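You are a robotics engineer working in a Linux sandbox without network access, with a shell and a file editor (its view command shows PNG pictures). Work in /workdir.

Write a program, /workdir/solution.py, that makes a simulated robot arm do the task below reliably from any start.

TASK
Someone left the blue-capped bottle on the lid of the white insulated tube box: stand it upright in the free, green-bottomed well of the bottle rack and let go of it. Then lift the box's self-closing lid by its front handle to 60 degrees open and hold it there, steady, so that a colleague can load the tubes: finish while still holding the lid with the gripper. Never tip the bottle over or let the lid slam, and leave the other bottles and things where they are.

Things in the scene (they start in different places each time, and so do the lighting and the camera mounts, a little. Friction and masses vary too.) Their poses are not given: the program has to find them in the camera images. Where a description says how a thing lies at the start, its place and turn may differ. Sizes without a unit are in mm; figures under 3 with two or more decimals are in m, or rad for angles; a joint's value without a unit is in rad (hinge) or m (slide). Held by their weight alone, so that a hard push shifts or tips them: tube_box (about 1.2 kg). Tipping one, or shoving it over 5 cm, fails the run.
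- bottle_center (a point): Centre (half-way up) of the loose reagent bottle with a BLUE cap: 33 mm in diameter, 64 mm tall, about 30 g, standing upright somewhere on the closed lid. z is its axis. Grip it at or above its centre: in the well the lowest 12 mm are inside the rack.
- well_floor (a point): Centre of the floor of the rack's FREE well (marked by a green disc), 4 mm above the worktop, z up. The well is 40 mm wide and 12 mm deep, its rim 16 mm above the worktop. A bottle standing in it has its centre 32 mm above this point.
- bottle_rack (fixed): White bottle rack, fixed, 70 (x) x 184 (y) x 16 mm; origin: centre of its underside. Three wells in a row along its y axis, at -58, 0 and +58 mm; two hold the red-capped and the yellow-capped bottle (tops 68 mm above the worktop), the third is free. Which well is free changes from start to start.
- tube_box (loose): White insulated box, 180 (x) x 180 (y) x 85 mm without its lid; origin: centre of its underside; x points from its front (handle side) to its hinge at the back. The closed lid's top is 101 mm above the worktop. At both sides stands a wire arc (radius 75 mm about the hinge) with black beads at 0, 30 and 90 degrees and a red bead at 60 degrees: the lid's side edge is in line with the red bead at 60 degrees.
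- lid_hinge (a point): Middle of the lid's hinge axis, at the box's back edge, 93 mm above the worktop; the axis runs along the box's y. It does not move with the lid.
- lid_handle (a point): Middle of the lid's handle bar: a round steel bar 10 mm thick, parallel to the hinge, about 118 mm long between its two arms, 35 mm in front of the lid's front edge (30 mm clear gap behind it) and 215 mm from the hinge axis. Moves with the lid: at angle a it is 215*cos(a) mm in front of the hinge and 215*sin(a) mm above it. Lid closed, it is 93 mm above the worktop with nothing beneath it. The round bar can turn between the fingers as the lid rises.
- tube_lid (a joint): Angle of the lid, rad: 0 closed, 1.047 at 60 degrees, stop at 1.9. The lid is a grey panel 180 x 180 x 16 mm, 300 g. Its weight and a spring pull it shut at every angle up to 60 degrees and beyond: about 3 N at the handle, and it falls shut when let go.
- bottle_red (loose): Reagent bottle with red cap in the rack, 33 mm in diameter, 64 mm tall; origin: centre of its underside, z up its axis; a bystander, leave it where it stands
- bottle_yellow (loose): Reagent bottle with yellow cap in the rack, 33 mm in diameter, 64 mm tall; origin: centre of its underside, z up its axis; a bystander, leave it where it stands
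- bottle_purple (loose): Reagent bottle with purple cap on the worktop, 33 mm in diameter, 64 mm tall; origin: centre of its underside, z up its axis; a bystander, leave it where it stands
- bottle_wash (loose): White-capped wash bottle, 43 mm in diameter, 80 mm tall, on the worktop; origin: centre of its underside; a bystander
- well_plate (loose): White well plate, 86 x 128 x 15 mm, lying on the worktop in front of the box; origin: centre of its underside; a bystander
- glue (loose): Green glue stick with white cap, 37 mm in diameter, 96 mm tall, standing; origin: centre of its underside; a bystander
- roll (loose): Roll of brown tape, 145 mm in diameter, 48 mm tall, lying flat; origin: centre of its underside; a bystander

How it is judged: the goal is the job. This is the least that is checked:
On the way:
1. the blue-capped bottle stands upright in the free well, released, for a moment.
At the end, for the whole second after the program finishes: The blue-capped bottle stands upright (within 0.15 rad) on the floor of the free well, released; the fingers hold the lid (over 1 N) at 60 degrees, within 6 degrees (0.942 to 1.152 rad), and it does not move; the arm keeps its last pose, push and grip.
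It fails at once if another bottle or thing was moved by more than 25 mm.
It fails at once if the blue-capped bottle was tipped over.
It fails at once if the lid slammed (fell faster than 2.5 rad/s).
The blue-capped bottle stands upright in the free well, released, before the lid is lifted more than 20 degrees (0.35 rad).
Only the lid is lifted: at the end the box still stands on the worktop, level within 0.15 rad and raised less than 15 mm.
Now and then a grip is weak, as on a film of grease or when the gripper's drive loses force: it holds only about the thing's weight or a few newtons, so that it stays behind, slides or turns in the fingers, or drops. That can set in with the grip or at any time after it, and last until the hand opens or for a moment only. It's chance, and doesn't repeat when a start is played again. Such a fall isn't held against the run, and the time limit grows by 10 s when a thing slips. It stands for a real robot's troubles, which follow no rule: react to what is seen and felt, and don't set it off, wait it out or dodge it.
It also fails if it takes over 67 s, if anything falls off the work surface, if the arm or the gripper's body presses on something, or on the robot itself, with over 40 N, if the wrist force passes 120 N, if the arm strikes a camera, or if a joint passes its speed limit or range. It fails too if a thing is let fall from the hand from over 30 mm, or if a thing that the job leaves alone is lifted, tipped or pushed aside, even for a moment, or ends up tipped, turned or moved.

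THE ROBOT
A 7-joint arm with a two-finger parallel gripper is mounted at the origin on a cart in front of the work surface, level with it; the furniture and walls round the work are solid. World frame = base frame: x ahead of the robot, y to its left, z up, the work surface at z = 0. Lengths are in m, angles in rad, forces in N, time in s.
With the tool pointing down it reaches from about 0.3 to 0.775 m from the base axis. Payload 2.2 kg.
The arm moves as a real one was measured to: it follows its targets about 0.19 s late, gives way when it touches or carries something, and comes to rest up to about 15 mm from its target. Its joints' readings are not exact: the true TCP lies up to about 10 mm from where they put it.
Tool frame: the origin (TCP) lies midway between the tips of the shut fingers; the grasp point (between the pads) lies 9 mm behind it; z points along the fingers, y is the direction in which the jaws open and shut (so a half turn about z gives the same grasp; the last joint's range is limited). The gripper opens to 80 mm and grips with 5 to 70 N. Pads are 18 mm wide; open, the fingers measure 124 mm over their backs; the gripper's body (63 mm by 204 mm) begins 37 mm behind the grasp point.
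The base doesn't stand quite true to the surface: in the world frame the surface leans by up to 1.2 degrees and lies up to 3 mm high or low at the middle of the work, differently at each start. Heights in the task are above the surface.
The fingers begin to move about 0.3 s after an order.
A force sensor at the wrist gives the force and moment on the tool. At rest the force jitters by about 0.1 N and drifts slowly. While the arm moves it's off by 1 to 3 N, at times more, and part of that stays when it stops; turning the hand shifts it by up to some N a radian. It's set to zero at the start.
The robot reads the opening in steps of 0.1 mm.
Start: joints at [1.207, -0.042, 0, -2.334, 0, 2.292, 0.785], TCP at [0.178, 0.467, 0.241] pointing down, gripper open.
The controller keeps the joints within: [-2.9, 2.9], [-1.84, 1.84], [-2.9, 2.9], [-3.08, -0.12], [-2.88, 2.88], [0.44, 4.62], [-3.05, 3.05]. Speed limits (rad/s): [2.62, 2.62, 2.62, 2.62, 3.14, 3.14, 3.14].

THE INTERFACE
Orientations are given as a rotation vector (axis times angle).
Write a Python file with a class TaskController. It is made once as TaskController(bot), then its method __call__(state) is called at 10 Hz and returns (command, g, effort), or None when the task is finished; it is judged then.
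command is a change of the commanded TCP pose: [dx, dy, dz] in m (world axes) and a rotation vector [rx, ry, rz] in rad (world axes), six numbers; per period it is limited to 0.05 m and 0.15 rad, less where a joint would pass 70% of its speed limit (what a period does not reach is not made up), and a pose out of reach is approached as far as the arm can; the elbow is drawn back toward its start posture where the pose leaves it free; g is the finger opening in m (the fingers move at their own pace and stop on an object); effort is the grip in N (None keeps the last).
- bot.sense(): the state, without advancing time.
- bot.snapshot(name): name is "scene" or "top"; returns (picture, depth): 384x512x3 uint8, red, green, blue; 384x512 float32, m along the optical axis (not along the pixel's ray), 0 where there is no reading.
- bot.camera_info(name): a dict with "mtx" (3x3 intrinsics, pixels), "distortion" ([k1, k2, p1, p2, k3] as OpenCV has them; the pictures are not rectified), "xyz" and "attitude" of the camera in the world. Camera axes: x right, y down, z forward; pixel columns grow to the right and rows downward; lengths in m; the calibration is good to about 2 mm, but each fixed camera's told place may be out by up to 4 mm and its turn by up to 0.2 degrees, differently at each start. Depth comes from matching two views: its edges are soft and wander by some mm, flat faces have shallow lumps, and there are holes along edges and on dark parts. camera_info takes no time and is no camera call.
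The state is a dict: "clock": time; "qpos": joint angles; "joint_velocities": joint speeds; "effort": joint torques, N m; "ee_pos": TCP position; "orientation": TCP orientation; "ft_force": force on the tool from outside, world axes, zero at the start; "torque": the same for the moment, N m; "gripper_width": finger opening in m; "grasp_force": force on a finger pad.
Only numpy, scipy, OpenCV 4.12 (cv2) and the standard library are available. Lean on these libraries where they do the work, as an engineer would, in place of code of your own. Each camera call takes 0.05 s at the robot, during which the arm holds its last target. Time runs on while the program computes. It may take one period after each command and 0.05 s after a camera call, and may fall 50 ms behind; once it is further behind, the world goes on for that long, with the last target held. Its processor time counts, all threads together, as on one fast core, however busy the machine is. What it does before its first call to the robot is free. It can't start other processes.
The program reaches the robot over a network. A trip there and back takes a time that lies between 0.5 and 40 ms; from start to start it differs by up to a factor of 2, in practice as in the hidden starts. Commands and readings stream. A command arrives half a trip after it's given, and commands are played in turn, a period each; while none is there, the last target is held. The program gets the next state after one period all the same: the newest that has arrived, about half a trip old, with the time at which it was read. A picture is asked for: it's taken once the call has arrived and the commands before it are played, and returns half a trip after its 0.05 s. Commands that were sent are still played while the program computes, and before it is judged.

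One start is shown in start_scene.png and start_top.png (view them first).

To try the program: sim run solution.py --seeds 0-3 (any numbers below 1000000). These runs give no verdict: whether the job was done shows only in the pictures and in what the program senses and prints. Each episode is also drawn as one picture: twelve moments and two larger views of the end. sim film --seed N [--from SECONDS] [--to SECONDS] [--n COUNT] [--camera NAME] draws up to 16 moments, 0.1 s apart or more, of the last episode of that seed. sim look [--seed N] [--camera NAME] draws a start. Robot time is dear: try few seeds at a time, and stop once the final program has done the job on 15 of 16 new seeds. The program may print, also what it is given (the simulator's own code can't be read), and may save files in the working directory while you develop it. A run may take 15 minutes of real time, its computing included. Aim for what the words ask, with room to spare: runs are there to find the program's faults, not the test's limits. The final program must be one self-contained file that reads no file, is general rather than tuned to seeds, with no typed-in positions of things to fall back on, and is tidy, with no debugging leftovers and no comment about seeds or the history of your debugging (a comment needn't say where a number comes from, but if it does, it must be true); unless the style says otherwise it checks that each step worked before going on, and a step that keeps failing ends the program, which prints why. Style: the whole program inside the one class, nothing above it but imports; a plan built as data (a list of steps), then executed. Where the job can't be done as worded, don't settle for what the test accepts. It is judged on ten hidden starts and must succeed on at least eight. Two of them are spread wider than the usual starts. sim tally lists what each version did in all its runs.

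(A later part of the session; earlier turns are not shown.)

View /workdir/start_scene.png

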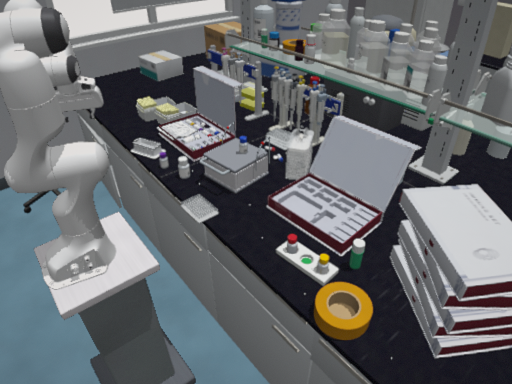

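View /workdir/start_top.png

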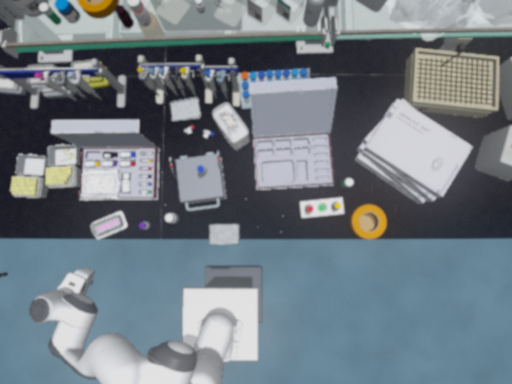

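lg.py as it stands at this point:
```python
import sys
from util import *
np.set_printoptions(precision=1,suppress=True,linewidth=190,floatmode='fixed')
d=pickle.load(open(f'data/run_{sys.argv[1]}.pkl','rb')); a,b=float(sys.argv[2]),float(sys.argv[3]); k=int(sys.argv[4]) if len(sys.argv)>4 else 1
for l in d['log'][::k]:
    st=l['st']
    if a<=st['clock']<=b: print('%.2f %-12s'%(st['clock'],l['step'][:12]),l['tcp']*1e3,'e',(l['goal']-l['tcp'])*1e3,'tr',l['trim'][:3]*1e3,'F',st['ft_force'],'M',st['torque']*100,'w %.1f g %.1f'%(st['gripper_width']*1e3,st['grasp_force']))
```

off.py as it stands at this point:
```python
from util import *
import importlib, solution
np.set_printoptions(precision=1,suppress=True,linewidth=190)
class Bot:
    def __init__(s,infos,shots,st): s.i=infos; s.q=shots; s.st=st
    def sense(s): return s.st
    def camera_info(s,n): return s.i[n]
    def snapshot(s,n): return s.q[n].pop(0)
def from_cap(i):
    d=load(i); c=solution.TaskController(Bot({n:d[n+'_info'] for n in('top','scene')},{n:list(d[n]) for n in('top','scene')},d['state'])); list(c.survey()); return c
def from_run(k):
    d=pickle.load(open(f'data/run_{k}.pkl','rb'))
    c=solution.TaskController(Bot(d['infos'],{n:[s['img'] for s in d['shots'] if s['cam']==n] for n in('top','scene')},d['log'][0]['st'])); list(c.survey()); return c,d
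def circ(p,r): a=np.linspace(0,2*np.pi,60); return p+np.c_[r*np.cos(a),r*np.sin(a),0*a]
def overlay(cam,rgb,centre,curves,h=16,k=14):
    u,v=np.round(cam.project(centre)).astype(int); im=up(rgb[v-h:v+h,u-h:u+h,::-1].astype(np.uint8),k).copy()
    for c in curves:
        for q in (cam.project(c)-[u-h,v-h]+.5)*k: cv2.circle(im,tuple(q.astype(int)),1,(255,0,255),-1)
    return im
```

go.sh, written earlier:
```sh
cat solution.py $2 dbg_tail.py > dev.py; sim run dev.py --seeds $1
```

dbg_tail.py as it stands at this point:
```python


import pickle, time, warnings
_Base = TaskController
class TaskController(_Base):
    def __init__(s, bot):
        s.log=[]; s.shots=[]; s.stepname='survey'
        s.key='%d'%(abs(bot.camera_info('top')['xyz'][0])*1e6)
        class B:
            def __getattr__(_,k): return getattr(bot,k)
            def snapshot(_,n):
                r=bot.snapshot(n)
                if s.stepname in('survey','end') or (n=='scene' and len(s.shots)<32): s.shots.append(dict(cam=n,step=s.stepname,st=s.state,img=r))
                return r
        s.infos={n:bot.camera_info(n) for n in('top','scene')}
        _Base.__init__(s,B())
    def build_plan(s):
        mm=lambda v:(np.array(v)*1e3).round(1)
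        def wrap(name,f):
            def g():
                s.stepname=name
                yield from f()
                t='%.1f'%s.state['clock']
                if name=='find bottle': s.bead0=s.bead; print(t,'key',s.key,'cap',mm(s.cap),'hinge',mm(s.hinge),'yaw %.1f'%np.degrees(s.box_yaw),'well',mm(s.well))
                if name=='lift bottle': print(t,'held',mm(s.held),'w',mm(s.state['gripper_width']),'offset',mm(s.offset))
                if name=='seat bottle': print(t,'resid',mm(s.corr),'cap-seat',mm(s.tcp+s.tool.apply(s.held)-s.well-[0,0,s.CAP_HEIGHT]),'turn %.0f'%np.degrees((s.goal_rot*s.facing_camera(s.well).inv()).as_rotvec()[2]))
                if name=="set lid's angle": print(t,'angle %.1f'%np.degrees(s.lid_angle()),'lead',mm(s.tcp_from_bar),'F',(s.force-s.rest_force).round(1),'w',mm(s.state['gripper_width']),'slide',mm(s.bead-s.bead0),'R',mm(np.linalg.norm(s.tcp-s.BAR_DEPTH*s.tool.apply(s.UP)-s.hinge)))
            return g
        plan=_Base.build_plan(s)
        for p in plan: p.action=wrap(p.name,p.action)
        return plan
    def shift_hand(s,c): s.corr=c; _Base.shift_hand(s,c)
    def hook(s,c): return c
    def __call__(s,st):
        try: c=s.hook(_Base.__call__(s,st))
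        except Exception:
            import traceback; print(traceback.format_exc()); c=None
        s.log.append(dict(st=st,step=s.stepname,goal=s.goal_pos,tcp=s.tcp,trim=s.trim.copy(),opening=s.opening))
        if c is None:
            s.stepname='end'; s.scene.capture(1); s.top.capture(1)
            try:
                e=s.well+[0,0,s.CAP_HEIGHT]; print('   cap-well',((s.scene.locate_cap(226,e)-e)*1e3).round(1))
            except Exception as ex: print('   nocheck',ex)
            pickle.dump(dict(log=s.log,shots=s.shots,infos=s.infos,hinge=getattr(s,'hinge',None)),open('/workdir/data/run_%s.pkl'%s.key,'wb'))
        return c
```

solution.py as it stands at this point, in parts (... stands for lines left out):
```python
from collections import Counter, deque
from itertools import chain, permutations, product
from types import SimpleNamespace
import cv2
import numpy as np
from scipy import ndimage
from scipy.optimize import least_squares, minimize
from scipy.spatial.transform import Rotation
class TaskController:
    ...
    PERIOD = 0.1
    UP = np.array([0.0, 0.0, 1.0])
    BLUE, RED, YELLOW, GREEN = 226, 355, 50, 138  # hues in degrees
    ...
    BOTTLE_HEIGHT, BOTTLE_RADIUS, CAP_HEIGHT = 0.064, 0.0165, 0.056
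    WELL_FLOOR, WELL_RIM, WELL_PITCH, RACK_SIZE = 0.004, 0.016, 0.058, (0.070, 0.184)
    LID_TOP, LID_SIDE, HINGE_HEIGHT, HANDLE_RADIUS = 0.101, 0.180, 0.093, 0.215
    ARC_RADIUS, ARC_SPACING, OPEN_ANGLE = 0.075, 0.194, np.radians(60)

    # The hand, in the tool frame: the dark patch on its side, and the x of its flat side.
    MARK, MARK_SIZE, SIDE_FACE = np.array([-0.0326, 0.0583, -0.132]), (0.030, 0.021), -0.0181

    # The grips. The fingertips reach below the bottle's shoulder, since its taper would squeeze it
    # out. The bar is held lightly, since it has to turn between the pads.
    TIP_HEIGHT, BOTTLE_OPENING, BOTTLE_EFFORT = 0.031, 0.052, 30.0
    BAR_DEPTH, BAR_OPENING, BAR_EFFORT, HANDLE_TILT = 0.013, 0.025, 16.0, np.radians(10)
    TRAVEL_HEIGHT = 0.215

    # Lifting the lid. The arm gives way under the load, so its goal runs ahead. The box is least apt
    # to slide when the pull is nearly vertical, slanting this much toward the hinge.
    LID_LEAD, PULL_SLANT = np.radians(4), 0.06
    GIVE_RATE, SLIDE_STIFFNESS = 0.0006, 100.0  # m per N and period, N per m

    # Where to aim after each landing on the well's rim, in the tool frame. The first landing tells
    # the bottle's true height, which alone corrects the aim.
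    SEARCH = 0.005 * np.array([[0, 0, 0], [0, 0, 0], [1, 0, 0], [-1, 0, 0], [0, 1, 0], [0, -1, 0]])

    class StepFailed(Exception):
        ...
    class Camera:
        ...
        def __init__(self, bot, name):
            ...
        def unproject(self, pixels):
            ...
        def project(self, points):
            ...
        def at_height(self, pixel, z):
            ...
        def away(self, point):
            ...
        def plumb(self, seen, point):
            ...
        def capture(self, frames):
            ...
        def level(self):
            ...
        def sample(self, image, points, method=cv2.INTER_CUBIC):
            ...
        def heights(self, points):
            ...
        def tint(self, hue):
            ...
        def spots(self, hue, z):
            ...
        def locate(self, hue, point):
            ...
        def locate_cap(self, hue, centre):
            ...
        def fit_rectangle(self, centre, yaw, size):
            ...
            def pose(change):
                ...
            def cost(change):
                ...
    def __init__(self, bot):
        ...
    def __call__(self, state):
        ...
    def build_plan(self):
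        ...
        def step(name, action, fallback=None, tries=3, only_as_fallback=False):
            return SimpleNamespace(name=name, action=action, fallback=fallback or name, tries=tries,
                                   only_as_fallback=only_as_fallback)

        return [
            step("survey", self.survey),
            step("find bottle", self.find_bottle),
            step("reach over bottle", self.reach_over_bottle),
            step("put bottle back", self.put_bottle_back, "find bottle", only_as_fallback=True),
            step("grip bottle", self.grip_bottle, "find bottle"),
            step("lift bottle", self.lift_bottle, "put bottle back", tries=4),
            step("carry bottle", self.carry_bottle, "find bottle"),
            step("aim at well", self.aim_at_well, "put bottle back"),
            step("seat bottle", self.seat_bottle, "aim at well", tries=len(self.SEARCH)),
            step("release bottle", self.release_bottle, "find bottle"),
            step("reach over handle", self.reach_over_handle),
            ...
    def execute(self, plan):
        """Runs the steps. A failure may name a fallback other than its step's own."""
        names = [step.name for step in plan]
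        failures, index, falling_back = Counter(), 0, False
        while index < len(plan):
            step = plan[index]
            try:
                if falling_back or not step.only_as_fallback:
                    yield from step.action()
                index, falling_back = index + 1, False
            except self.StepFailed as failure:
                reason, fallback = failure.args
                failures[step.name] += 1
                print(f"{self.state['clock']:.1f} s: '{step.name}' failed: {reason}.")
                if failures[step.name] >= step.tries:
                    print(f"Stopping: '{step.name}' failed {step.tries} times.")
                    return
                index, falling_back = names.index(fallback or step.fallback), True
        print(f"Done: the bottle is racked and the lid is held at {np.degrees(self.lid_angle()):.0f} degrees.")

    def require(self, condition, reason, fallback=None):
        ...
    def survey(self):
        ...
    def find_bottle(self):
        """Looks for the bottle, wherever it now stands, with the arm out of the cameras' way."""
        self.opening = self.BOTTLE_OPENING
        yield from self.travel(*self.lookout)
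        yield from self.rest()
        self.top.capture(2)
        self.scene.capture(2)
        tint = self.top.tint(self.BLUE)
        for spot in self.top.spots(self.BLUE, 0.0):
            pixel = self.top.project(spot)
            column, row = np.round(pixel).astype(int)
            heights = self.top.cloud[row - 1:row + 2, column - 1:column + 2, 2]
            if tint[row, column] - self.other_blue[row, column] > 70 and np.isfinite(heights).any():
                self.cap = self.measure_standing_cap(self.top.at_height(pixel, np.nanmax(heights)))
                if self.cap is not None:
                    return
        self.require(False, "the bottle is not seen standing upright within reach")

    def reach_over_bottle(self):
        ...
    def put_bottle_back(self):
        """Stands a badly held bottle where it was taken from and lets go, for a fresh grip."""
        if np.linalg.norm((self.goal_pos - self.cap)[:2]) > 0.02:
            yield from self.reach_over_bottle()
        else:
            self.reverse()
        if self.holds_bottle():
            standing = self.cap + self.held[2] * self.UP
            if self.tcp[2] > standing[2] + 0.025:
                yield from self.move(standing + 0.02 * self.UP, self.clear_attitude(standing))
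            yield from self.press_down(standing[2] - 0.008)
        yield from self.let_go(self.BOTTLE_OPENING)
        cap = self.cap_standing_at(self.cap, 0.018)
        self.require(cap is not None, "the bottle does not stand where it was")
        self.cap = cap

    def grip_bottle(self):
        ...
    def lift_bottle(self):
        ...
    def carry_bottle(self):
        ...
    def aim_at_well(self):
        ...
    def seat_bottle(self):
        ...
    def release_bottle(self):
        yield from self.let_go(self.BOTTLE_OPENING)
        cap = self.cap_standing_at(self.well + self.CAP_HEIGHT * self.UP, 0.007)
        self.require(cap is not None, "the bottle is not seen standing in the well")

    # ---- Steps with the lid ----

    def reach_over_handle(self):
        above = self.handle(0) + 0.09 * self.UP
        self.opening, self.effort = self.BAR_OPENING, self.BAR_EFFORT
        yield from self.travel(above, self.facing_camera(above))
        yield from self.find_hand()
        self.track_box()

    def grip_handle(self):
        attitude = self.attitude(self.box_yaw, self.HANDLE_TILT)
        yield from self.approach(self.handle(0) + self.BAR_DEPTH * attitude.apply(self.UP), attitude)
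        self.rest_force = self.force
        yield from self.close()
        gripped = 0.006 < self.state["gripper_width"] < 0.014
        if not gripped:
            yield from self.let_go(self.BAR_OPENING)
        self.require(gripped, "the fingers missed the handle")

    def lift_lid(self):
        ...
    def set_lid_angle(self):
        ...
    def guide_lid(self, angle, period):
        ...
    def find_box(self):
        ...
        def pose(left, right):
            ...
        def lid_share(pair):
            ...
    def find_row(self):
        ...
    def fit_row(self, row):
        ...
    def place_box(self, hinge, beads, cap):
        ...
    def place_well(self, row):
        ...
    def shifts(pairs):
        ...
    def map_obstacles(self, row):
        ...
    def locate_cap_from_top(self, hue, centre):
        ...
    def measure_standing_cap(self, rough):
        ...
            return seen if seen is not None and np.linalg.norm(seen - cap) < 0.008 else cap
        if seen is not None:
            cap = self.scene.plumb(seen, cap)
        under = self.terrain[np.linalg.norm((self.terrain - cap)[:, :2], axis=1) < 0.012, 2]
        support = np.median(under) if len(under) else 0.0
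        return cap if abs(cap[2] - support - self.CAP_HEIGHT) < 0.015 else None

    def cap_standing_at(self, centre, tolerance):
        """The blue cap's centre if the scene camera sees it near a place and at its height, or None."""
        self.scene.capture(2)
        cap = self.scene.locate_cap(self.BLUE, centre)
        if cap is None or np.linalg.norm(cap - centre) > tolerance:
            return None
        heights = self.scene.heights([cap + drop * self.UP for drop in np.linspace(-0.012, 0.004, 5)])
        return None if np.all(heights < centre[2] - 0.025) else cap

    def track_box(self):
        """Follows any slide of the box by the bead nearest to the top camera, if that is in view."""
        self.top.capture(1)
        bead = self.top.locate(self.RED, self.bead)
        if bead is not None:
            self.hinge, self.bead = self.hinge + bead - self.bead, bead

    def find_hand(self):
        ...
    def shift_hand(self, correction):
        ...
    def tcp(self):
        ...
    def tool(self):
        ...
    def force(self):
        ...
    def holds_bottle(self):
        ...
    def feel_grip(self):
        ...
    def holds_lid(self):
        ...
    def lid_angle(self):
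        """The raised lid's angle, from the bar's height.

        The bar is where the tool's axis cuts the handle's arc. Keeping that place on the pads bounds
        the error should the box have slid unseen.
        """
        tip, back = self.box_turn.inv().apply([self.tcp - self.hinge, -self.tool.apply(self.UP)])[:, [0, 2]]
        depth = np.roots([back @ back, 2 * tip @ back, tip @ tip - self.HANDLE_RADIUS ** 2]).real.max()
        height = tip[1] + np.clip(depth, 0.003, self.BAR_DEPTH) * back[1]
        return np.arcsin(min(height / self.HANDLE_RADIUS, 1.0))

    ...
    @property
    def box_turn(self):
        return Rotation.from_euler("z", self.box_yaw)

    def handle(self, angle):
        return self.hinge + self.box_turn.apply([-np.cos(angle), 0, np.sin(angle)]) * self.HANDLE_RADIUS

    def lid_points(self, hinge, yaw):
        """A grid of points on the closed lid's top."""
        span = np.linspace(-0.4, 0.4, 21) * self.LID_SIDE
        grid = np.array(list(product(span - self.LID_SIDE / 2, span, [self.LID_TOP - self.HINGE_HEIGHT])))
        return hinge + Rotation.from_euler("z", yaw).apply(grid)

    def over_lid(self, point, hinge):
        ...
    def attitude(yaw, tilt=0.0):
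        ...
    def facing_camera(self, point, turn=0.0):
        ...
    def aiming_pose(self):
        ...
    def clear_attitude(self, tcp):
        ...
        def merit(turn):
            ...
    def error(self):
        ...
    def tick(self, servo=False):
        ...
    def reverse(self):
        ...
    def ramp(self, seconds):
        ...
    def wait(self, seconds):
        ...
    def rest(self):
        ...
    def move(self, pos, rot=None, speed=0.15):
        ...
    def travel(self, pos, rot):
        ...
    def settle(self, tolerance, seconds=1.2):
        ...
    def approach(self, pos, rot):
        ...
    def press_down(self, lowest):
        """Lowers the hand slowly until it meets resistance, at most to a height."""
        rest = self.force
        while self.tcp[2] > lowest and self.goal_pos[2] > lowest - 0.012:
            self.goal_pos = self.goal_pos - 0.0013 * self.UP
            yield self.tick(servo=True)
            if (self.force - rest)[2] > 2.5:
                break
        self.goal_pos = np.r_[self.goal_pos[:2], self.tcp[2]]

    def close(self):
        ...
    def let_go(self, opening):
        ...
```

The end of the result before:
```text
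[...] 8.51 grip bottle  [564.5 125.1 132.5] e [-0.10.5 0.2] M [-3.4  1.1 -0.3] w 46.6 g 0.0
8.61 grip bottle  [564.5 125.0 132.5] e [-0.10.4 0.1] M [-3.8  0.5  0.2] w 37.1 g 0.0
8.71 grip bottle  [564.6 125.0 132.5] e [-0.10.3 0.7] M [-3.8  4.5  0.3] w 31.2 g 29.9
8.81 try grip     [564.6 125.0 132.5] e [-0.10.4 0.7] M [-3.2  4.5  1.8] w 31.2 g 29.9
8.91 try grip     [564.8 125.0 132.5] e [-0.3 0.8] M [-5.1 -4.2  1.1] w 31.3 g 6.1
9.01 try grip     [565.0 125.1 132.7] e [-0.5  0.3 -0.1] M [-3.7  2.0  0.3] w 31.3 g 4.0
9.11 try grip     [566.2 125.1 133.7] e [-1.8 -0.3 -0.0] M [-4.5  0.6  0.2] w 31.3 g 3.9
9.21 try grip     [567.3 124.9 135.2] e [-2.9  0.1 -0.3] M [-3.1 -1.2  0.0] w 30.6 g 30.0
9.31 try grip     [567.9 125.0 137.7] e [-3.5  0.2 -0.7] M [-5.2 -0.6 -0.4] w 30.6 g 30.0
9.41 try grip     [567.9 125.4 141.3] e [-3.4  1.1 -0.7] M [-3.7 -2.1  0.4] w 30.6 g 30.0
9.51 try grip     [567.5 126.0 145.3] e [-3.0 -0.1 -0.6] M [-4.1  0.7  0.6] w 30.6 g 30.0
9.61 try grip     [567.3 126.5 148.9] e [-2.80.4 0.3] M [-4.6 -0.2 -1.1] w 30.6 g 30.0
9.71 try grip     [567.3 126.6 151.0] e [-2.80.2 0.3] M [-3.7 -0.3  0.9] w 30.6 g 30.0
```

```bash
cd /workdir; python3 - <<'E'
s=open('solution.py').read()
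s=s.replace('''"""Runs the steps. A failure may name a fallback other than its step's own."""''','''"""Runs the steps. A step may return one to skip to; a failure may name its own fallback."""''')
s=s.replace('''                if falling_back or not step.only_as_fallback:
                    yield from step.action()
                index, falling_back = index + 1, False
''','''                skip_to = None
                if falling_back or not step.only_as_fallback:
                    skip_to = yield from step.action()
                index, falling_back = names.index(skip_to) if skip_to else index + 1, False
''')
s=s.replace('''        self.top.capture(2)
        self.scene.capture(2)
        tint''','''        self.top.capture(2)
        if self.bottle_is_racked():
            return "reach over handle"
        tint''')
s=s.replace('''                if self.cap is not None:
                    return
''','''                if self.cap is not None:
                    return None
''')
s=s.replace('''        cap = self.cap_standing_at(self.well + self.CAP_HEIGHT * self.UP, 0.007)
        self.require(cap is not None, "the bottle is not seen standing in the well")
''','''        self.require(self.bottle_is_racked(), "the bottle is not seen standing in the well")
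''')
s=s.replace('''    def track_box(self):''','''    def bottle_is_racked(self):
        return self.cap_standing_at(self.well + self.CAP_HEIGHT * self.UP, 0.007) is not None

    def track_box(self):''')
s=s.replace('''    def cap_standing_at(self, centre, tolerance):
        """The blue cap's centre if the scene camera sees it near a place and at its height, or None."""
        self.scene.capture(2)
''','''    def cap_standing_at(self, centre, tolerance):
        """The blue cap's centre if the scene camera sees it near a place and at its height, or None."""
''')
s=s.replace('''        self.top.capture(2)
        if self.bottle''','''        self.top.capture(2)
        self.scene.capture(2)
        if self.bottle''')
s=s.replace('''        yield from self.let_go(self.BOTTLE_OPENING)
        cap = self.cap_standing_at''','''        yield from self.let_go(self.BOTTLE_OPENING)
        self.scene.capture(2)
        cap = self.cap_standing_at''')
s=s.replace('''        self.require(self.bottle_is_racked(), "the''','''        self.scene.capture(2)
        self.require(self.bottle_is_racked(), "the''')
open('solution.py','w').write(s)
s=open('dbg_tail.py').read()
s=s.replace("                yield from f()\n","                r=yield from f()\n").replace("            return g\n","                return r\n            return g\n")
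s=s.replace("    def hook(s,c)","    def require(s,ok,why,fb=None):\n        if why.startswith(\"the hand's patch\"):\n            import sys; s.score=min(getattr(s,'score',1),sys._getframe(1).f_locals['score'])\n        _Base.require(s,ok,why,fb)\n    def hook(s,c)").replace("print('   cap-well',","print('   mark score %.2f'%s.score,'cap-well',")
open('dbg_tail.py','w').write(s)
E
rm data/run_*; sh go.sh 20-25 | grep -v drawn
```

```text
seed 20: ran (42.53 s, 0.06 s of it while the program computed)
  peaks (forces smoothed over 0.04 s; joint_speed as a share of its limit): {'wrist_N': 6.6, 'joint_speed': 0.37}
  printed:
    0.9 key 401739 cap [675.1 -11.2 158.3] hinge [693.6  44.   94.3] yaw 20.6 well [ 459.1 -248.1    4. ]
    11.3 held [ -0.2  -0.  -24.6] w 30.8 offset [ 2.7  7.8 -3.2]
    18.6 resid [-1.3 -1.8  0. ] cap-seat [-0.1 -0.3  1.3] turn -0
    41.1 angle 59.6 lead [-20.8  -9.8 -11.8] F [-0.8 -0.4 -6.9] w 9.4 slide [-1.5 -0.4  0. ] R 220.1
    Done: the bottle is racked and the lid is held at 60 degrees.
       mark score 0.83 cap-well [0.2 0.6 0. ]
seed 21: ran (40.55 s, 0.13 s of it while the program computed)
  peaks (forces smoothed over 0.04 s; joint_speed as a share of its limit): {'wrist_N': 6.94, 'joint_speed': 0.32}
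  printed:
    1.1 key 442602 cap [596.3 214.5 158.3] hinge [673.2 184.6  94.3] yaw 20.6 well [ 440.7 -280.1    4. ]
    9.3 held [  0.1  -0.  -23.6] w 31.2 offset [ 6.1 20.4 -0. ]
    17.6 resid [-1.  2.  0.] cap-seat [-0.2  0.2 -1.8] turn -0
    39.1 angle 59.6 lead [ -6.1  -4.2 -13.3] F [-0.5 -0.  -6.3] w 0.5 slide [-0.9  0.5  0. ] R 212.8
    Done: the bottle is racked and the lid is held at 60 degrees.
       mark score 0.78 cap-well [-0.9 -2.   0. ]
seed 22: ran (41.78 s, 0.28 s of it while the program computed)
  peaks (forces smoothed over 0.04 s; joint_speed as a share of its limit): {'wrist_N': 6.44, 'joint_speed': 0.32}
  printed:
    1.1 key 431476 cap [597.9  63.5 156.5] hinge [670.3  45.9  92.5] yaw 10.7 well [ 447.2 -287.4    4. ]
    10.6 held [ -0.7  -0.  -26.1] w 31.7 offset [-6.1  1.6 -2.4]
    18.1 resid [-0.9  0.4  0. ] cap-seat [ 0.1  0.1 -1.2] turn -0
    40.4 angle 59.6 lead [-18.7  -6.1 -11.7] F [-0.6  0.1 -6.2] w 9.4 slide [0.1 1.3 0. ] R 219.4
    Done: the bottle is racked and the lid is held at 60 degrees.
       mark score 0.78 cap-well [ 0.1 -0.2  0. ]
seed 23: ran (39.66 s, 0.12 s of it while the program computed)
  peaks (forces smoothed over 0.04 s; joint_speed as a share of its limit): {'wrist_N': 6.63, 'joint_speed': 0.33}
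  printed:
    1.1 key 386770 cap [625.3  73.1 157.7] hinge [678.1  60.5  93.7] yaw 10.3 well [ 434.5 -239.6    4. ]
    9.7 held [ -0.1  -0.  -24. ] w 31.2 offset [ 2.3 12.  -3.2]
    17.2 resid [1. 3. 0.] cap-seat [0.5 0.  1.3] turn -0
    38.2 angle 59.6 lead [-19.8  -3.6 -12.5] F [-1.   0.1 -6. ] w 9.4 slide [-2.3  0.4  0. ] R 219.2
    Done: the bottle is racked and the lid is held at 60 degrees.
       mark score 0.84 cap-well [2.6 1.7 0. ]
seed 24: ran (42.3 s, 0.1 s of it while the program computed)
  peaks (forces smoothed over 0.04 s; joint_speed as a share of its limit): {'wrist_N': 6.68, 'joint_speed': 0.34}
  printed:
    1.0 key 394028 cap [633.  -15.8 156.9] hinge [685.6 -42.3  92.9] yaw 2.1 well [ 494.5 -368.3    4. ]
    11.4 held [ -0.7  -0.  -26.6] w 31.4 offset [-11.8   0.2  -2.9]
    19.0 resid [0.6 0.4 0. ] cap-seat [-1.4  0.7  0.2] turn 30
    40.9 angle 59.6 lead [-20.8  -2.9 -11.9] F [-0.7 -0.1 -6.2] w 9.4 slide [-2.   0.5  0. ] R 219.1
    Done: the bottle is racked and the lid is held at 60 degrees.
       mark score 0.77 cap-well [-0.4  2.   0. ]
seed 25: ran (42.39 s)
  peaks (forces smoothed over 0.04 s; joint_speed as a share of its limit): {'wrist_N': 6.87, 'joint_speed': 0.27}
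  printed:
    0.9 key 421687 cap [647.1  73.5 156.2] hinge [683.1  47.4  92.2] yaw 3.1 well [ 439.  -412.3    4. ]
    10.2 held [ -0.1  -0.  -24.4] w 31.3 offset [-1.7  3.5 -5.5]
    18.1 resid [2.1 3.6 0. ] cap-seat [-0.  -0.2  1.3] turn 20
    41.0 angle 59.6 lead [-25.2  -3.  -12.1] F [-0.5  0.  -6.8] w 9.4 slide [ 1.4 -1.   0. ] R 220.4
    Done: the bottle is racked and the lid is held at 60 degrees.
       mark score 0.82 cap-well [1.1 0.8 0. ]
6 run
```

```bash
cd /workdir; python3 lg.py 442602 27 39 4; python3 chk.py 401739 442602 431476 386770 394028 421687; cat > v13.py <<'E'
from off import *
import glob
for f in sorted(glob.glob('data/run_*.pkl')):
    c,d=from_run(f[9:-4]); o=[]
    for st in('grip bottle','seat bottle','grip handle'):
        l=[l for l in d['log'] if l['step']==st][3]; c.state=l['st']; o.append((l['tcp']-c.tcp)*1e3)
    l=[l for l in d['log'] if l['step']=='lift lid']; print(f[9:-4],*o,'depth %.1f'%((c.hinge[2]-l[0]['tcp'][2])*1e3/.985),np.round([x['st']['gripper_width']*1e3 for x in l[:30:4]],1), 'scale',round(c.scene.depth_scale,4))
E
python3 v13.py
```

View /workdir/pics/g.png

```text
27.27 grip handle  [464.4 106.9 128.9] e [ 2.8  0.6 -6.5] tr [ 0.5  2.2 -2.4] F [-0.1  0.4  0.1] M [-12.3  23.3   0.7] w 24.9 g 0.0
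27.67 grip handle  [465.0 107.4 120.2] e [  5.6   1.3 -17.7] tr [ 2.5  2.4 -2.1] F [-0.9  0.2  0.1] M [-12.4  23.3  -0.7] w 24.9 g 0.0
28.07 grip handle  [469.5 109.0 100.1] e [  4.0   0.8 -15.6] tr [ 3.7  2.2 -1.9] F [-1.4 -0.5  0.2] M [-13.2  24.1  -1.7] w 24.9 g 0.0
28.47 grip handle  [473.6 110.3  84.1] e [ 0.5 -0.3 -2.5] tr [ 3.8  2.0 -1.9] F [-0.9 -0.3 -0.3] M [-12.5  23.9  -0.9] w 24.9 g 0.0
28.87 grip handle  [474.9 110.4  82.4] e [-0.9 -0.4 -0.8] tr [ 3.4  1.6 -2.4] F [-0.1 -0.0  0.0] M [-13.2  25.8   0.1] w 24.9 g 0.1
29.27 grip handle  [474.9 110.4  82.2] e [-0.9 -0.4 -0.7] tr [ 3.4  1.6 -2.4] F [-5.0 -1.4  0.4] M [-38.1 123.9   2.3] w 20.3 g 2.4
29.73 lift lid     [473.8 109.8  81.1] e [-2.7 -0.9  0.9] tr [-3.4 -1.6  2.4] F [-1.9 -0.6  0.9] M [-22.6  61.7   7.1] w 9.1 g 16.0
30.13 lift lid     [473.8 109.7  81.4] e [-3.8  1.3  7.7] tr [-3.4 -1.6  2.4] F [ 0.6  0.7 -1.2] M [-0.5 19.0  7.3] w 9.1 g 16.0
30.60 lift lid     [473.9 109.7  83.9] e [-1.9  2.1 18.1] tr [-3.4 -1.6  2.4] F [ 0.1 -0.5 -3.0] M [-15.2  35.0   6.6] w 9.1 g 16.1
31.06 lift lid     [474.3 109.7  97.2] e [-1.1  2.6 22.4] tr [-3.4 -1.6  2.4] F [-0.4  0.3 -3.4] M [-13.6  41.8   4.3] w 9.1 g 16.2
31.52 lift lid     [476.6 110.5 117.6] e [ 3.9  4.9 23.0] tr [-3.4 -1.6  2.4] F [ 1.7  0.5 -4.3] M [-8.8  6.4  0.5] w 8.8 g 16.5
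31.99 lift lid     [481.1 112.0 139.6] e [ 7.7  6.1 23.9] tr [-3.4 -1.6  2.4] F [-0.6  0.2 -2.8] M [-26.8  44.4   1.6] w 8.6 g 16.4
32.39 lift lid     [487.4 114.0 158.8] e [ 9.8  7.6 27.7] tr [-3.4 -1.6  2.4] F [-0.4  0.4 -4.4] M [-30.3  45.3   2.0] w 8.2 g 16.1
32.86 lift lid     [497.6 118.1 182.0] e [14.0  7.2 26.5] tr [-3.4 -1.6  2.4] F [-0.1 -0.9 -4.5] M [-35.9  38.5  -1.8] w 7.7 g 15.4
33.33 lift lid     [511.0 122.6 204.2] e [13.8  7.8 23.9] tr [-3.4 -1.6  2.4] F [-0.8 -0.3 -4.0] M [-35.7  43.3  -1.0] w 7.0 g 14.7
33.79 lift lid     [525.3 128.5 224.7] e [17.5  6.8 19.7] tr [-3.4 -1.6  2.4] F [ 0.6  0.3 -6.5] M [-24.4  13.4  -4.7] w 6.3 g 14.7
34.26 lift lid     [541.9 134.3 242.4] e [17.5  7.4 14.7] tr [-3.4 -1.6  2.4] F [-0.4 -0.8 -4.8] M [-35.8  44.7  -0.7] w 4.9 g 11.5
34.66 lift lid     [554.7 138.6 252.5] e [20.0  7.1 13.7] tr [-3.4 -1.6  2.4] F [ 1.1  0.6 -7.4] M [-26.6  23.7  -3.4] w 4.0 g 11.0
35.12 lift lid     [568.1 143.1 260.9] e [14.6  6.4 10.9] tr [-3.4 -1.6  2.4] F [-1.6 -0.6 -4.8] M [-35.0  50.9  -0.2] w 0.5 g 2.4
35.58 lift lid     [575.2 145.5 265.4] e [9.8 5.2 8.9] tr [-3.4 -1.6  2.4] F [-1.4 -0.1 -4.7] M [-40.4  53.8  -0.1] w 0.5 g 2.4
36.05 set lid's an [576.8 146.0 266.3] e [7.6 3.9 8.7] tr [-3.4 -1.6  2.4] F [-1.4 -0.6 -4.7] M [-42.4  52.2  -1.8] w 0.5 g 2.5
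36.52 set lid's an [576.7 146.0 266.2] e [7.3 3.8 9.4] tr [-3.4 -1.6  2.4] F [-1.3 -0.2 -4.9] M [-36.9  50.5  -2.1] w 0.5 g 2.6
36.92 set lid's an [576.6 146.0 266.2] e [ 7.6  4.1 10.2] tr [-3.4 -1.6  2.4] F [-1.0 -0.2 -5.6] M [-38.9  45.3  -1.5] w 0.5 g 2.9
37.38 set lid's an [576.7 146.0 266.3] e [ 8.5  4.1 10.8] tr [-3.4 -1.6  2.4] F [-0.9 -0.3 -6.0] M [-39.6  42.7  -2.4] w 0.5 g 3.2
37.85 set lid's an [577.5 146.2 266.8] e [ 8.3  3.9 10.9] tr [-3.4 -1.6  2.4] F [-0.8 -0.5 -6.1] M [-37.6  43.6  -1.4] w 0.5 g 3.2
38.25 set lid's an [577.9 146.4 267.0] e [ 7.9  3.7 10.8] tr [-3.4 -1.6  2.4] F [-0.7 -0.2 -6.2] M [-36.6  44.4  -1.0] w 0.5 g 3.3
38.65 set lid's an [577.9 146.4 267.0] e [ 7.8  3.7 10.7] tr [-3.4 -1.6  2.4] F [-0.7 -0.2 -6.3] M [-36.9  44.2  -1.4] w 0.5 g 3.3
401739 | release drift 3.4 | grip bottle: off-line 0.4 F 1.1 t 4.8 | grip handle: off-line 1.4 F 3.4 t 5.3 | q5 0.19 q6 2.96
442602 | release drift 3.9 | grip bottle: off-line 2.3 F 1.2 t 3.5 | grip handle: off-line 1.7 F 5.0 t 5.0 | q5 0.10 q6 2.97
431476 | release drift 3.1 | grip bottle: off-line 3.1 F 1.4 t 4.3 | grip handle: off-line 1.0 F 4.1 t 5.0 | q5 0.10 q6 3.00
386770 | release drift 2.7 | grip bottle: off-line 1.0 F 1.6 t 3.5 | grip handle: off-line 1.0 F 5.8 t 4.9 | q5 0.11 q6 3.03
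394028 | release drift 4.6 | grip bottle: off-line 3.0 F 0.9 t 4.9 | grip handle: off-line 1.5 F 3.5 t 4.8 | q5 0.16 q6 3.00
421687 | release drift 3.6 | grip bottle: off-line 1.9 F 1.1 t 4.0 | grip handle: off-line 1.7 F 1.3 t 4.6 | q5 0.14 q6 2.98
386770 [ 2.3 12.  -3.2] [ 2.9 12.1 -3.7] [ 0.4  8.6 -1.4] depth 12.7 [9.5 9.5 9.5 9.5 9.4 9.4 9.4 9.4] scale 1.005
394028 [-11.8   0.2  -2.9] [-5.5  4.8 -2.4] [-8.9  0.5 -2.2] depth 12.1 [9.5 9.5 9.5 9.5 9.5 9.5 9.5 9.4] scale 0.9913
401739 [ 2.7  7.8 -3.2] [ 0.6  3.6 -2.7] [ 1.   5.2 -1.5] depth 12.0 [9.5 9.5 9.5 9.5 9.4 9.4 9.4 9.4] scale 1.0035
421687 [-1.7  3.5 -5.5] [ 0.8  5.6 -4.7] [-3.2  1.2 -3.2] depth 12.3 [9.4 9.4 9.4 9.4 9.4 9.4 9.4 9.4] scale 0.9997
431476 [-6.1  1.6 -2.4] [-4.2  5.1 -3.4] [-4.4  3.2 -2.7] depth 11.9 [9.5 9.5 9.5 9.5 9.4 9.4 9.4 9.4] scale 0.9898
442602 [ 6.1 20.4 -0. ] [ 6.9 16.5 -4.9] [ 4.4 17.3  0.9] depth 13.5 [9.1 9.1 9.1 9.1 9.  8.7 8.3 7.8] scale 1.0132
```

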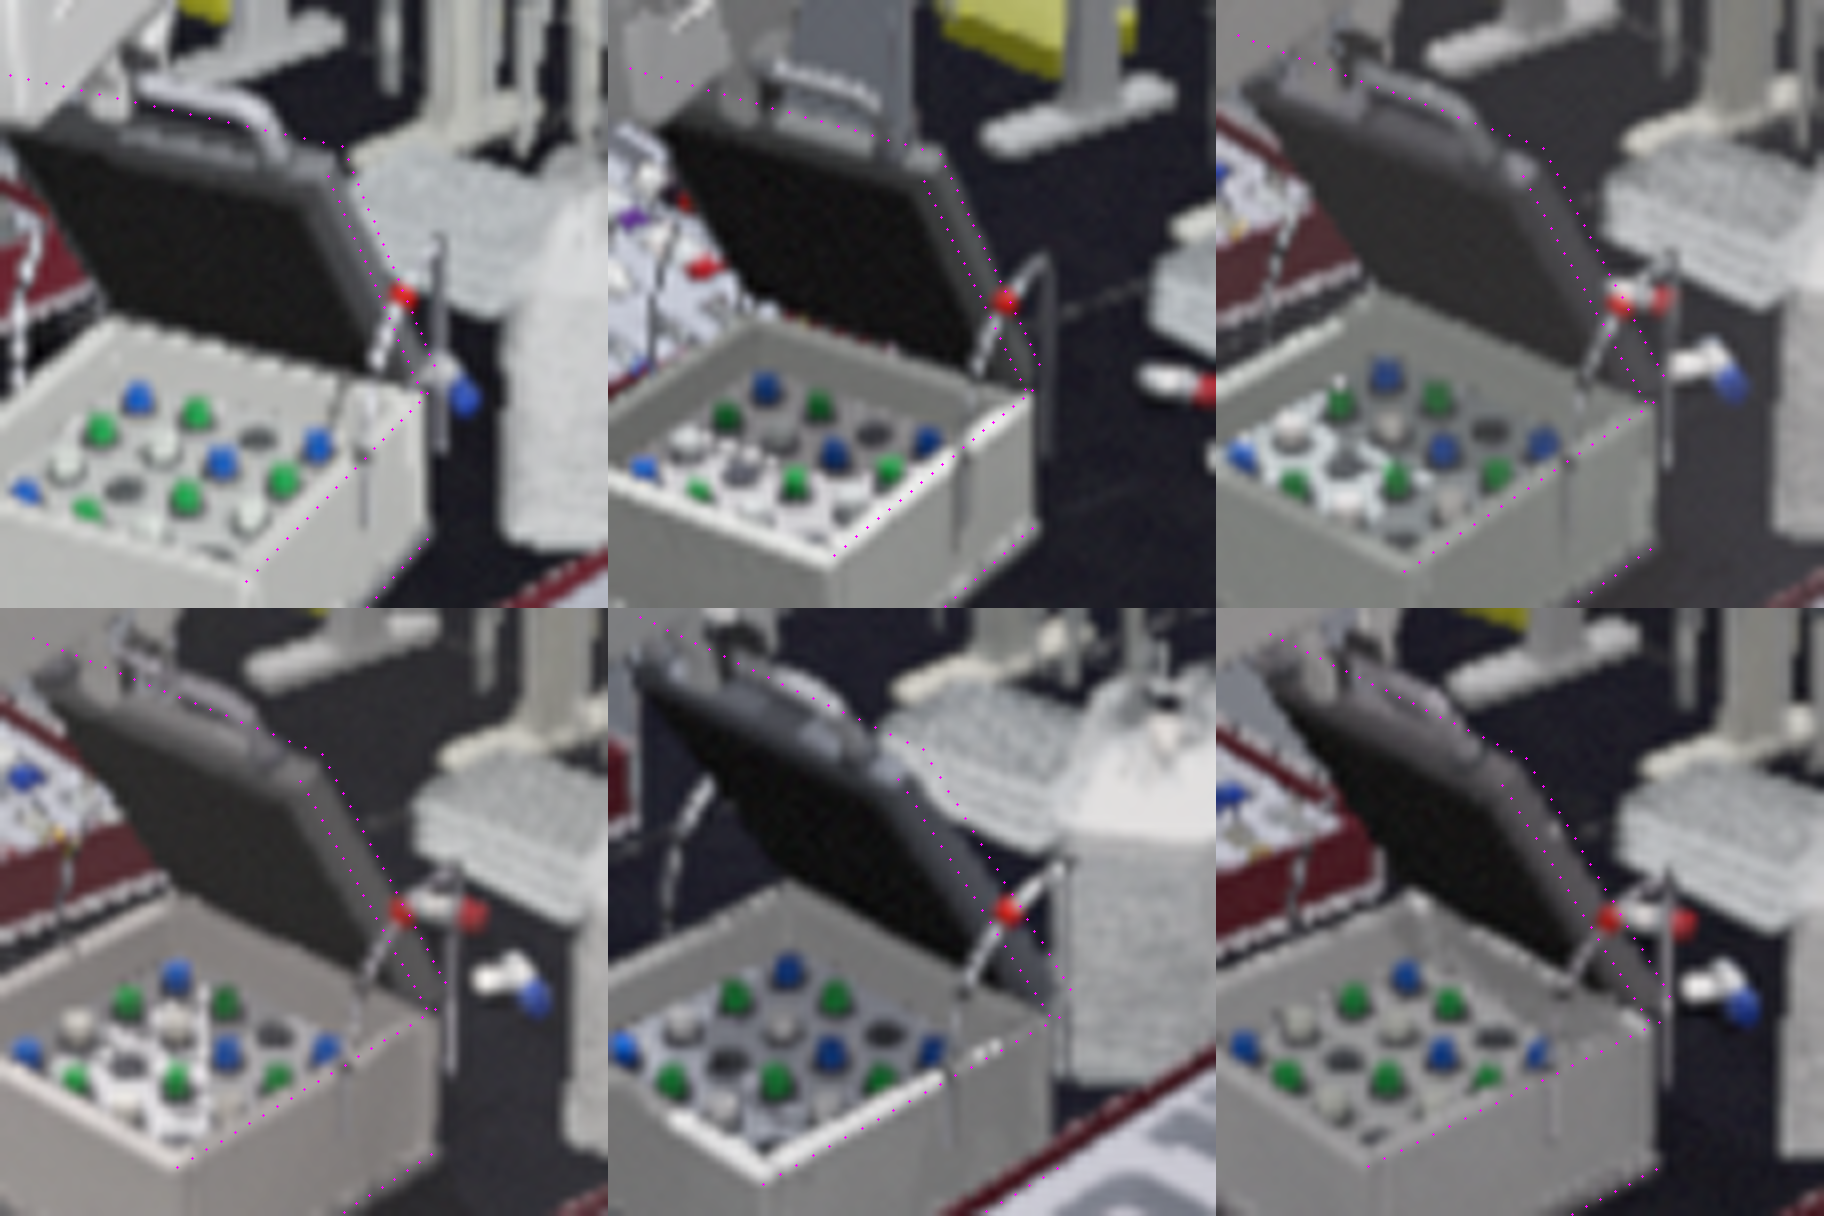

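```bash
cd /workdir; cat > v14.py <<'E'
from off import *
import sys
for k in sys.argv[1:]:
    c,d=from_run(k); g=[l for l in d['log'] if l['step']=='grip handle' and l['opening']==0]; l=[l for l in d['log'] if l['step']=='lift lid']
    bx=c.box_turn.apply([1,0,0]); f0=g[0]['st']['ft_force']
    print(k,'yaw %.0f'%np.degrees(c.box_yaw),[(round(x['st']['gripper_width']*1e3,1),round(float((x['st']['ft_force']-f0)@bx),1)) for x in g[3:]],'hand moved %.1f'%((l[0]['tcp']-g[0]['tcp'])@bx*1e3))
E
python3 v14.py 401739 442602 431476 386770 394028 421687
python3 - <<'E'
s=open('solution.py').read()
a=s.index("    def reach_over_handle"); b=s.index("    def grip_handle")
s=s[:a]+'''    def reach_over_lid(self):
        above = self.touch_point() + 0.09 * self.UP
        self.opening, self.effort = self.BAR_OPENING, self.BAR_EFFORT
        yield from self.travel(above, self.facing_camera(above))
        yield from self.find_hand()
        self.track_box()

    def touch_lid(self):
        """Feels the lid's height, since the pads are short and the camera is least sure of distance."""
        spot = self.touch_point()
        yield from self.move(spot + 0.008 * self.UP, self.attitude(self.box_yaw))
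        yield from self.rest()
        touched = yield from self.press_down(spot[2] - 0.01)
        self.require(touched, "the lid is not felt")
        sight = spot - self.scene.pos
        self.shift_hand(sight * (spot[2] - self.tcp[2]) / sight[2])
        yield from self.move(self.goal_pos + 0.025 * self.UP)

'''+s[b:]
s=s.replace('"reach over handle"','"reach over lid"').replace("self.reach_over_handle),","self.reach_over_lid),\n            step(\"touch lid\", self.touch_lid, \"reach over lid\"),")
s=s.replace('''    def lid_points(''','''    def touch_point(self):
        """A place on the closed lid's top, near the handle."""
        return self.hinge + self.box_turn.apply([-0.75 * self.LID_SIDE, 0, self.LID_TOP - self.HINGE_HEIGHT])

    def lid_points(''')
s=s.replace('''        """Lowers the hand slowly until it meets resistance, at most to a height."""
        rest = self.force
        while self.tcp[2] > lowest and self.goal_pos[2] > lowest - 0.012:
            self.goal_pos = self.goal_pos - 0.0013 * self.UP
            yield self.tick(servo=True)
            if (self.force - rest)[2] > 2.5:
                break
        self.goal_pos = np.r_[self.goal_pos[:2], self.tcp[2]]
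''','''        """Lowers the hand slowly, at most to a height. Returns whether it met resistance."""
        rest, touched = self.force, False
        while not touched and self.tcp[2] > lowest and self.goal_pos[2] > lowest - 0.02:
            self.goal_pos = self.goal_pos - 0.0013 * self.UP
            yield self.tick(servo=True)
            touched = (self.force - rest)[2] > 2.5
        self.goal_pos = np.r_[self.goal_pos[:2], self.tcp[2]]
        return touched
''')
s=s.replace("0.013, 0.025, 16.0","0.0125, 0.025, 16.0")
s=s.replace("return np.arcsin(min(height / self.HANDLE_RADIUS, 1.0))","return np.arcsin(min(height / self.HANDLE_RADIUS, 1.0)) - self.LID_DROOP")
s=s.replace("    GIVE_RATE, SLIDE","    LID_DROOP = np.radians(1.5)  # in pictures the held lid is this much lower than the joints tell\n    GIVE_RATE, SLIDE")
s=s.replace("LID_LEAD, PULL_SLANT = np.radians(4)","LID_LEAD, PULL_SLANT = np.radians(6)")
open('solution.py','w').write(s)
s=open('dbg_tail.py').read()
s=s.replace("                if name==\"set lid","                if name=='touch lid': print(t,'touch corr',mm(s.corr))\n                if name==\"set lid")
open('dbg_tail.py','w').write(s)
E
sh go.sh 20,21,23,24 | grep -v drawn; python3 v14.py 401739 442602 386770 394028
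```

```text
401739 yaw 21 [(24.9, -0.1), (19.5, -0.1), (10.2, 3.2), (9.5, 0.6)] hand moved 1.8
442602 yaw 21 [(24.9, -0.5), (20.3, -5.1), (11.0, -3.7), (9.1, -1.8)] hand moved -1.3
431476 yaw 11 [(24.9, 0.0), (20.3, 0.1), (11.0, 3.8), (9.5, 0.9)] hand moved 1.6
386770 yaw 10 [(24.9, -0.0), (20.3, -0.1), (11.0, -5.7), (9.5, -0.9)] hand moved -0.0
394028 yaw 2 [(24.9, -0.2), (19.5, -0.2), (10.2, 3.1), (9.5, 0.1)] hand moved 1.4
421687 yaw 3 [(24.9, 0.2), (20.3, 0.0), (11.0, -0.1), (9.4, -0.2)] hand moved 0.3
seed 20: ran (45.87 s)
  peaks (forces smoothed over 0.04 s; joint_speed as a share of its limit): {'wrist_N': 6.59, 'joint_speed': 0.31}
  printed:
    0.9 key 401739 cap [675.7 -11.  158.1] hinge [693.9  44.4  94.1] yaw 20.6 well [ 459.1 -248.2    4. ]
    11.2 held [ -0.2  -0.  -24.6] w 30.8 offset [ 2.3  7.6 -3.2]
    18.8 resid [-0.6 -1.5  0. ] cap-seat [ 0.3 -0.5  0.6] turn -0
    29.1 touch corr [-0.2 -0.3  0.2]
    44.4 angle 59.6 lead [-24.8 -14.  -11.1] F [-1.2 -0.3 -6.4] w 9.4 slide [-2.4 -0.6  0. ] R 220.3
    Done: the bottle is racked and the lid is held at 60 degrees.
       mark score 0.81 cap-well [-0.2 -0.2  0. ]
seed 21: ran (45.4 s, 0.09 s of it while the program computed)
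  peaks (forces smoothed over 0.04 s; joint_speed as a share of its limit): {'wrist_N': 7.66, 'joint_speed': 0.3}
  printed:
    1.0 key 442602 cap [595.6 213.9 159. ] hinge [672.6 183.6  95. ] yaw 20.7 well [ 440.7 -280.1    4. ]
    9.3 held [  0.1  -0.  -23.6] w 31.2 offset [ 6.9 21.3 -0.3]
    17.3 resid [-0.2  2.6  0. ] cap-seat [-0.4  0.3 -0.3] turn -0
    28.0 touch corr [ 3.6  5.9 -4.2]
    44.0 angle 59.5 lead [-26.3 -13.2 -12.1] F [-0.8 -0.3 -6.2] w 9.4 slide [-1.1  0.4  0. ] R 220.6
    Done: the bottle is racked and the lid is held at 60 degrees.
       mark score 0.76 cap-well [-0.1 -0.7  0. ]
seed 23: ran (44.61 s, 0.13 s of it while the program computed)
  peaks (forces smoothed over 0.04 s; joint_speed as a share of its limit): {'wrist_N': 6.89, 'joint_speed': 0.29}
  printed:
    1.1 key 386770 cap [625.7  73.7 157.7] hinge [678.5  60.9  93.7] yaw 10.2 well [ 434.6 -239.6    4. ]
    9.8 held [ -0.1  -0.  -24. ] w 31.2 offset [ 2.6 12.3 -3.3]
    17.3 resid [0.9 3.1 0. ] cap-seat [ 0.6 -0.   1. ] turn -0
    27.6 touch corr [ 2.3  3.5 -2.6]
    43.2 angle 59.6 lead [-22.9  -3.4 -11.5] F [-0.6  0.3 -6.4] w 9.4 slide [ 2.3  0.8 -0. ] R 219.4
    Done: the bottle is racked and the lid is held at 60 degrees.
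       mark score 0.83 cap-well [2.6 1.6 0. ]
seed 24: ran (46.09 s, 0.09 s of it while the program computed)
  peaks (forces smoothed over 0.04 s; joint_speed as a share of its limit): {'wrist_N': 6.77, 'joint_speed': 0.3}
  printed:
    1.0 key 394028 cap [632.8 -15.6 157. ] hinge [685.6 -42.   93. ] yaw 2.1 well [ 494.5 -368.3    4. ]
    11.0 held [ -0.7  -0.  -26.4] w 31.3 offset [-11.4   0.6  -3.3]
    18.6 resid [0.2 0.8 0. ] cap-seat [-0.6  0.1  0.2] turn 30
    28.9 touch corr [-2.  -2.7  2.2]
    44.7 angle 59.6 lead [-24.7  -5.6 -11.5] F [-0.9  0.  -6.4] w 9.4 slide [-2.   0.6  0. ] R 220.1
    Done: the bottle is racked and the lid is held at 60 degrees.
       mark score 0.78 cap-well [1.4 0.9 0. ]
4 run
401739 yaw 21 [(24.9, -0.2), (19.5, -0.2), (10.2, 2.6), (9.5, 0.5)] hand moved 2.5
442602 yaw 21 [(24.9, 0.4), (20.3, 0.3), (11.0, -2.9), (9.5, -0.8)] hand moved -0.2
386770 yaw 10 [(24.9, 0.0), (20.3, 0.0), (11.0, 2.4), (9.5, -0.0)] hand moved 1.4
394028 yaw 2 [(24.9, -0.1), (19.5, 0.1), (10.2, 3.8), (9.5, 0.5)] hand moved 1.5
```

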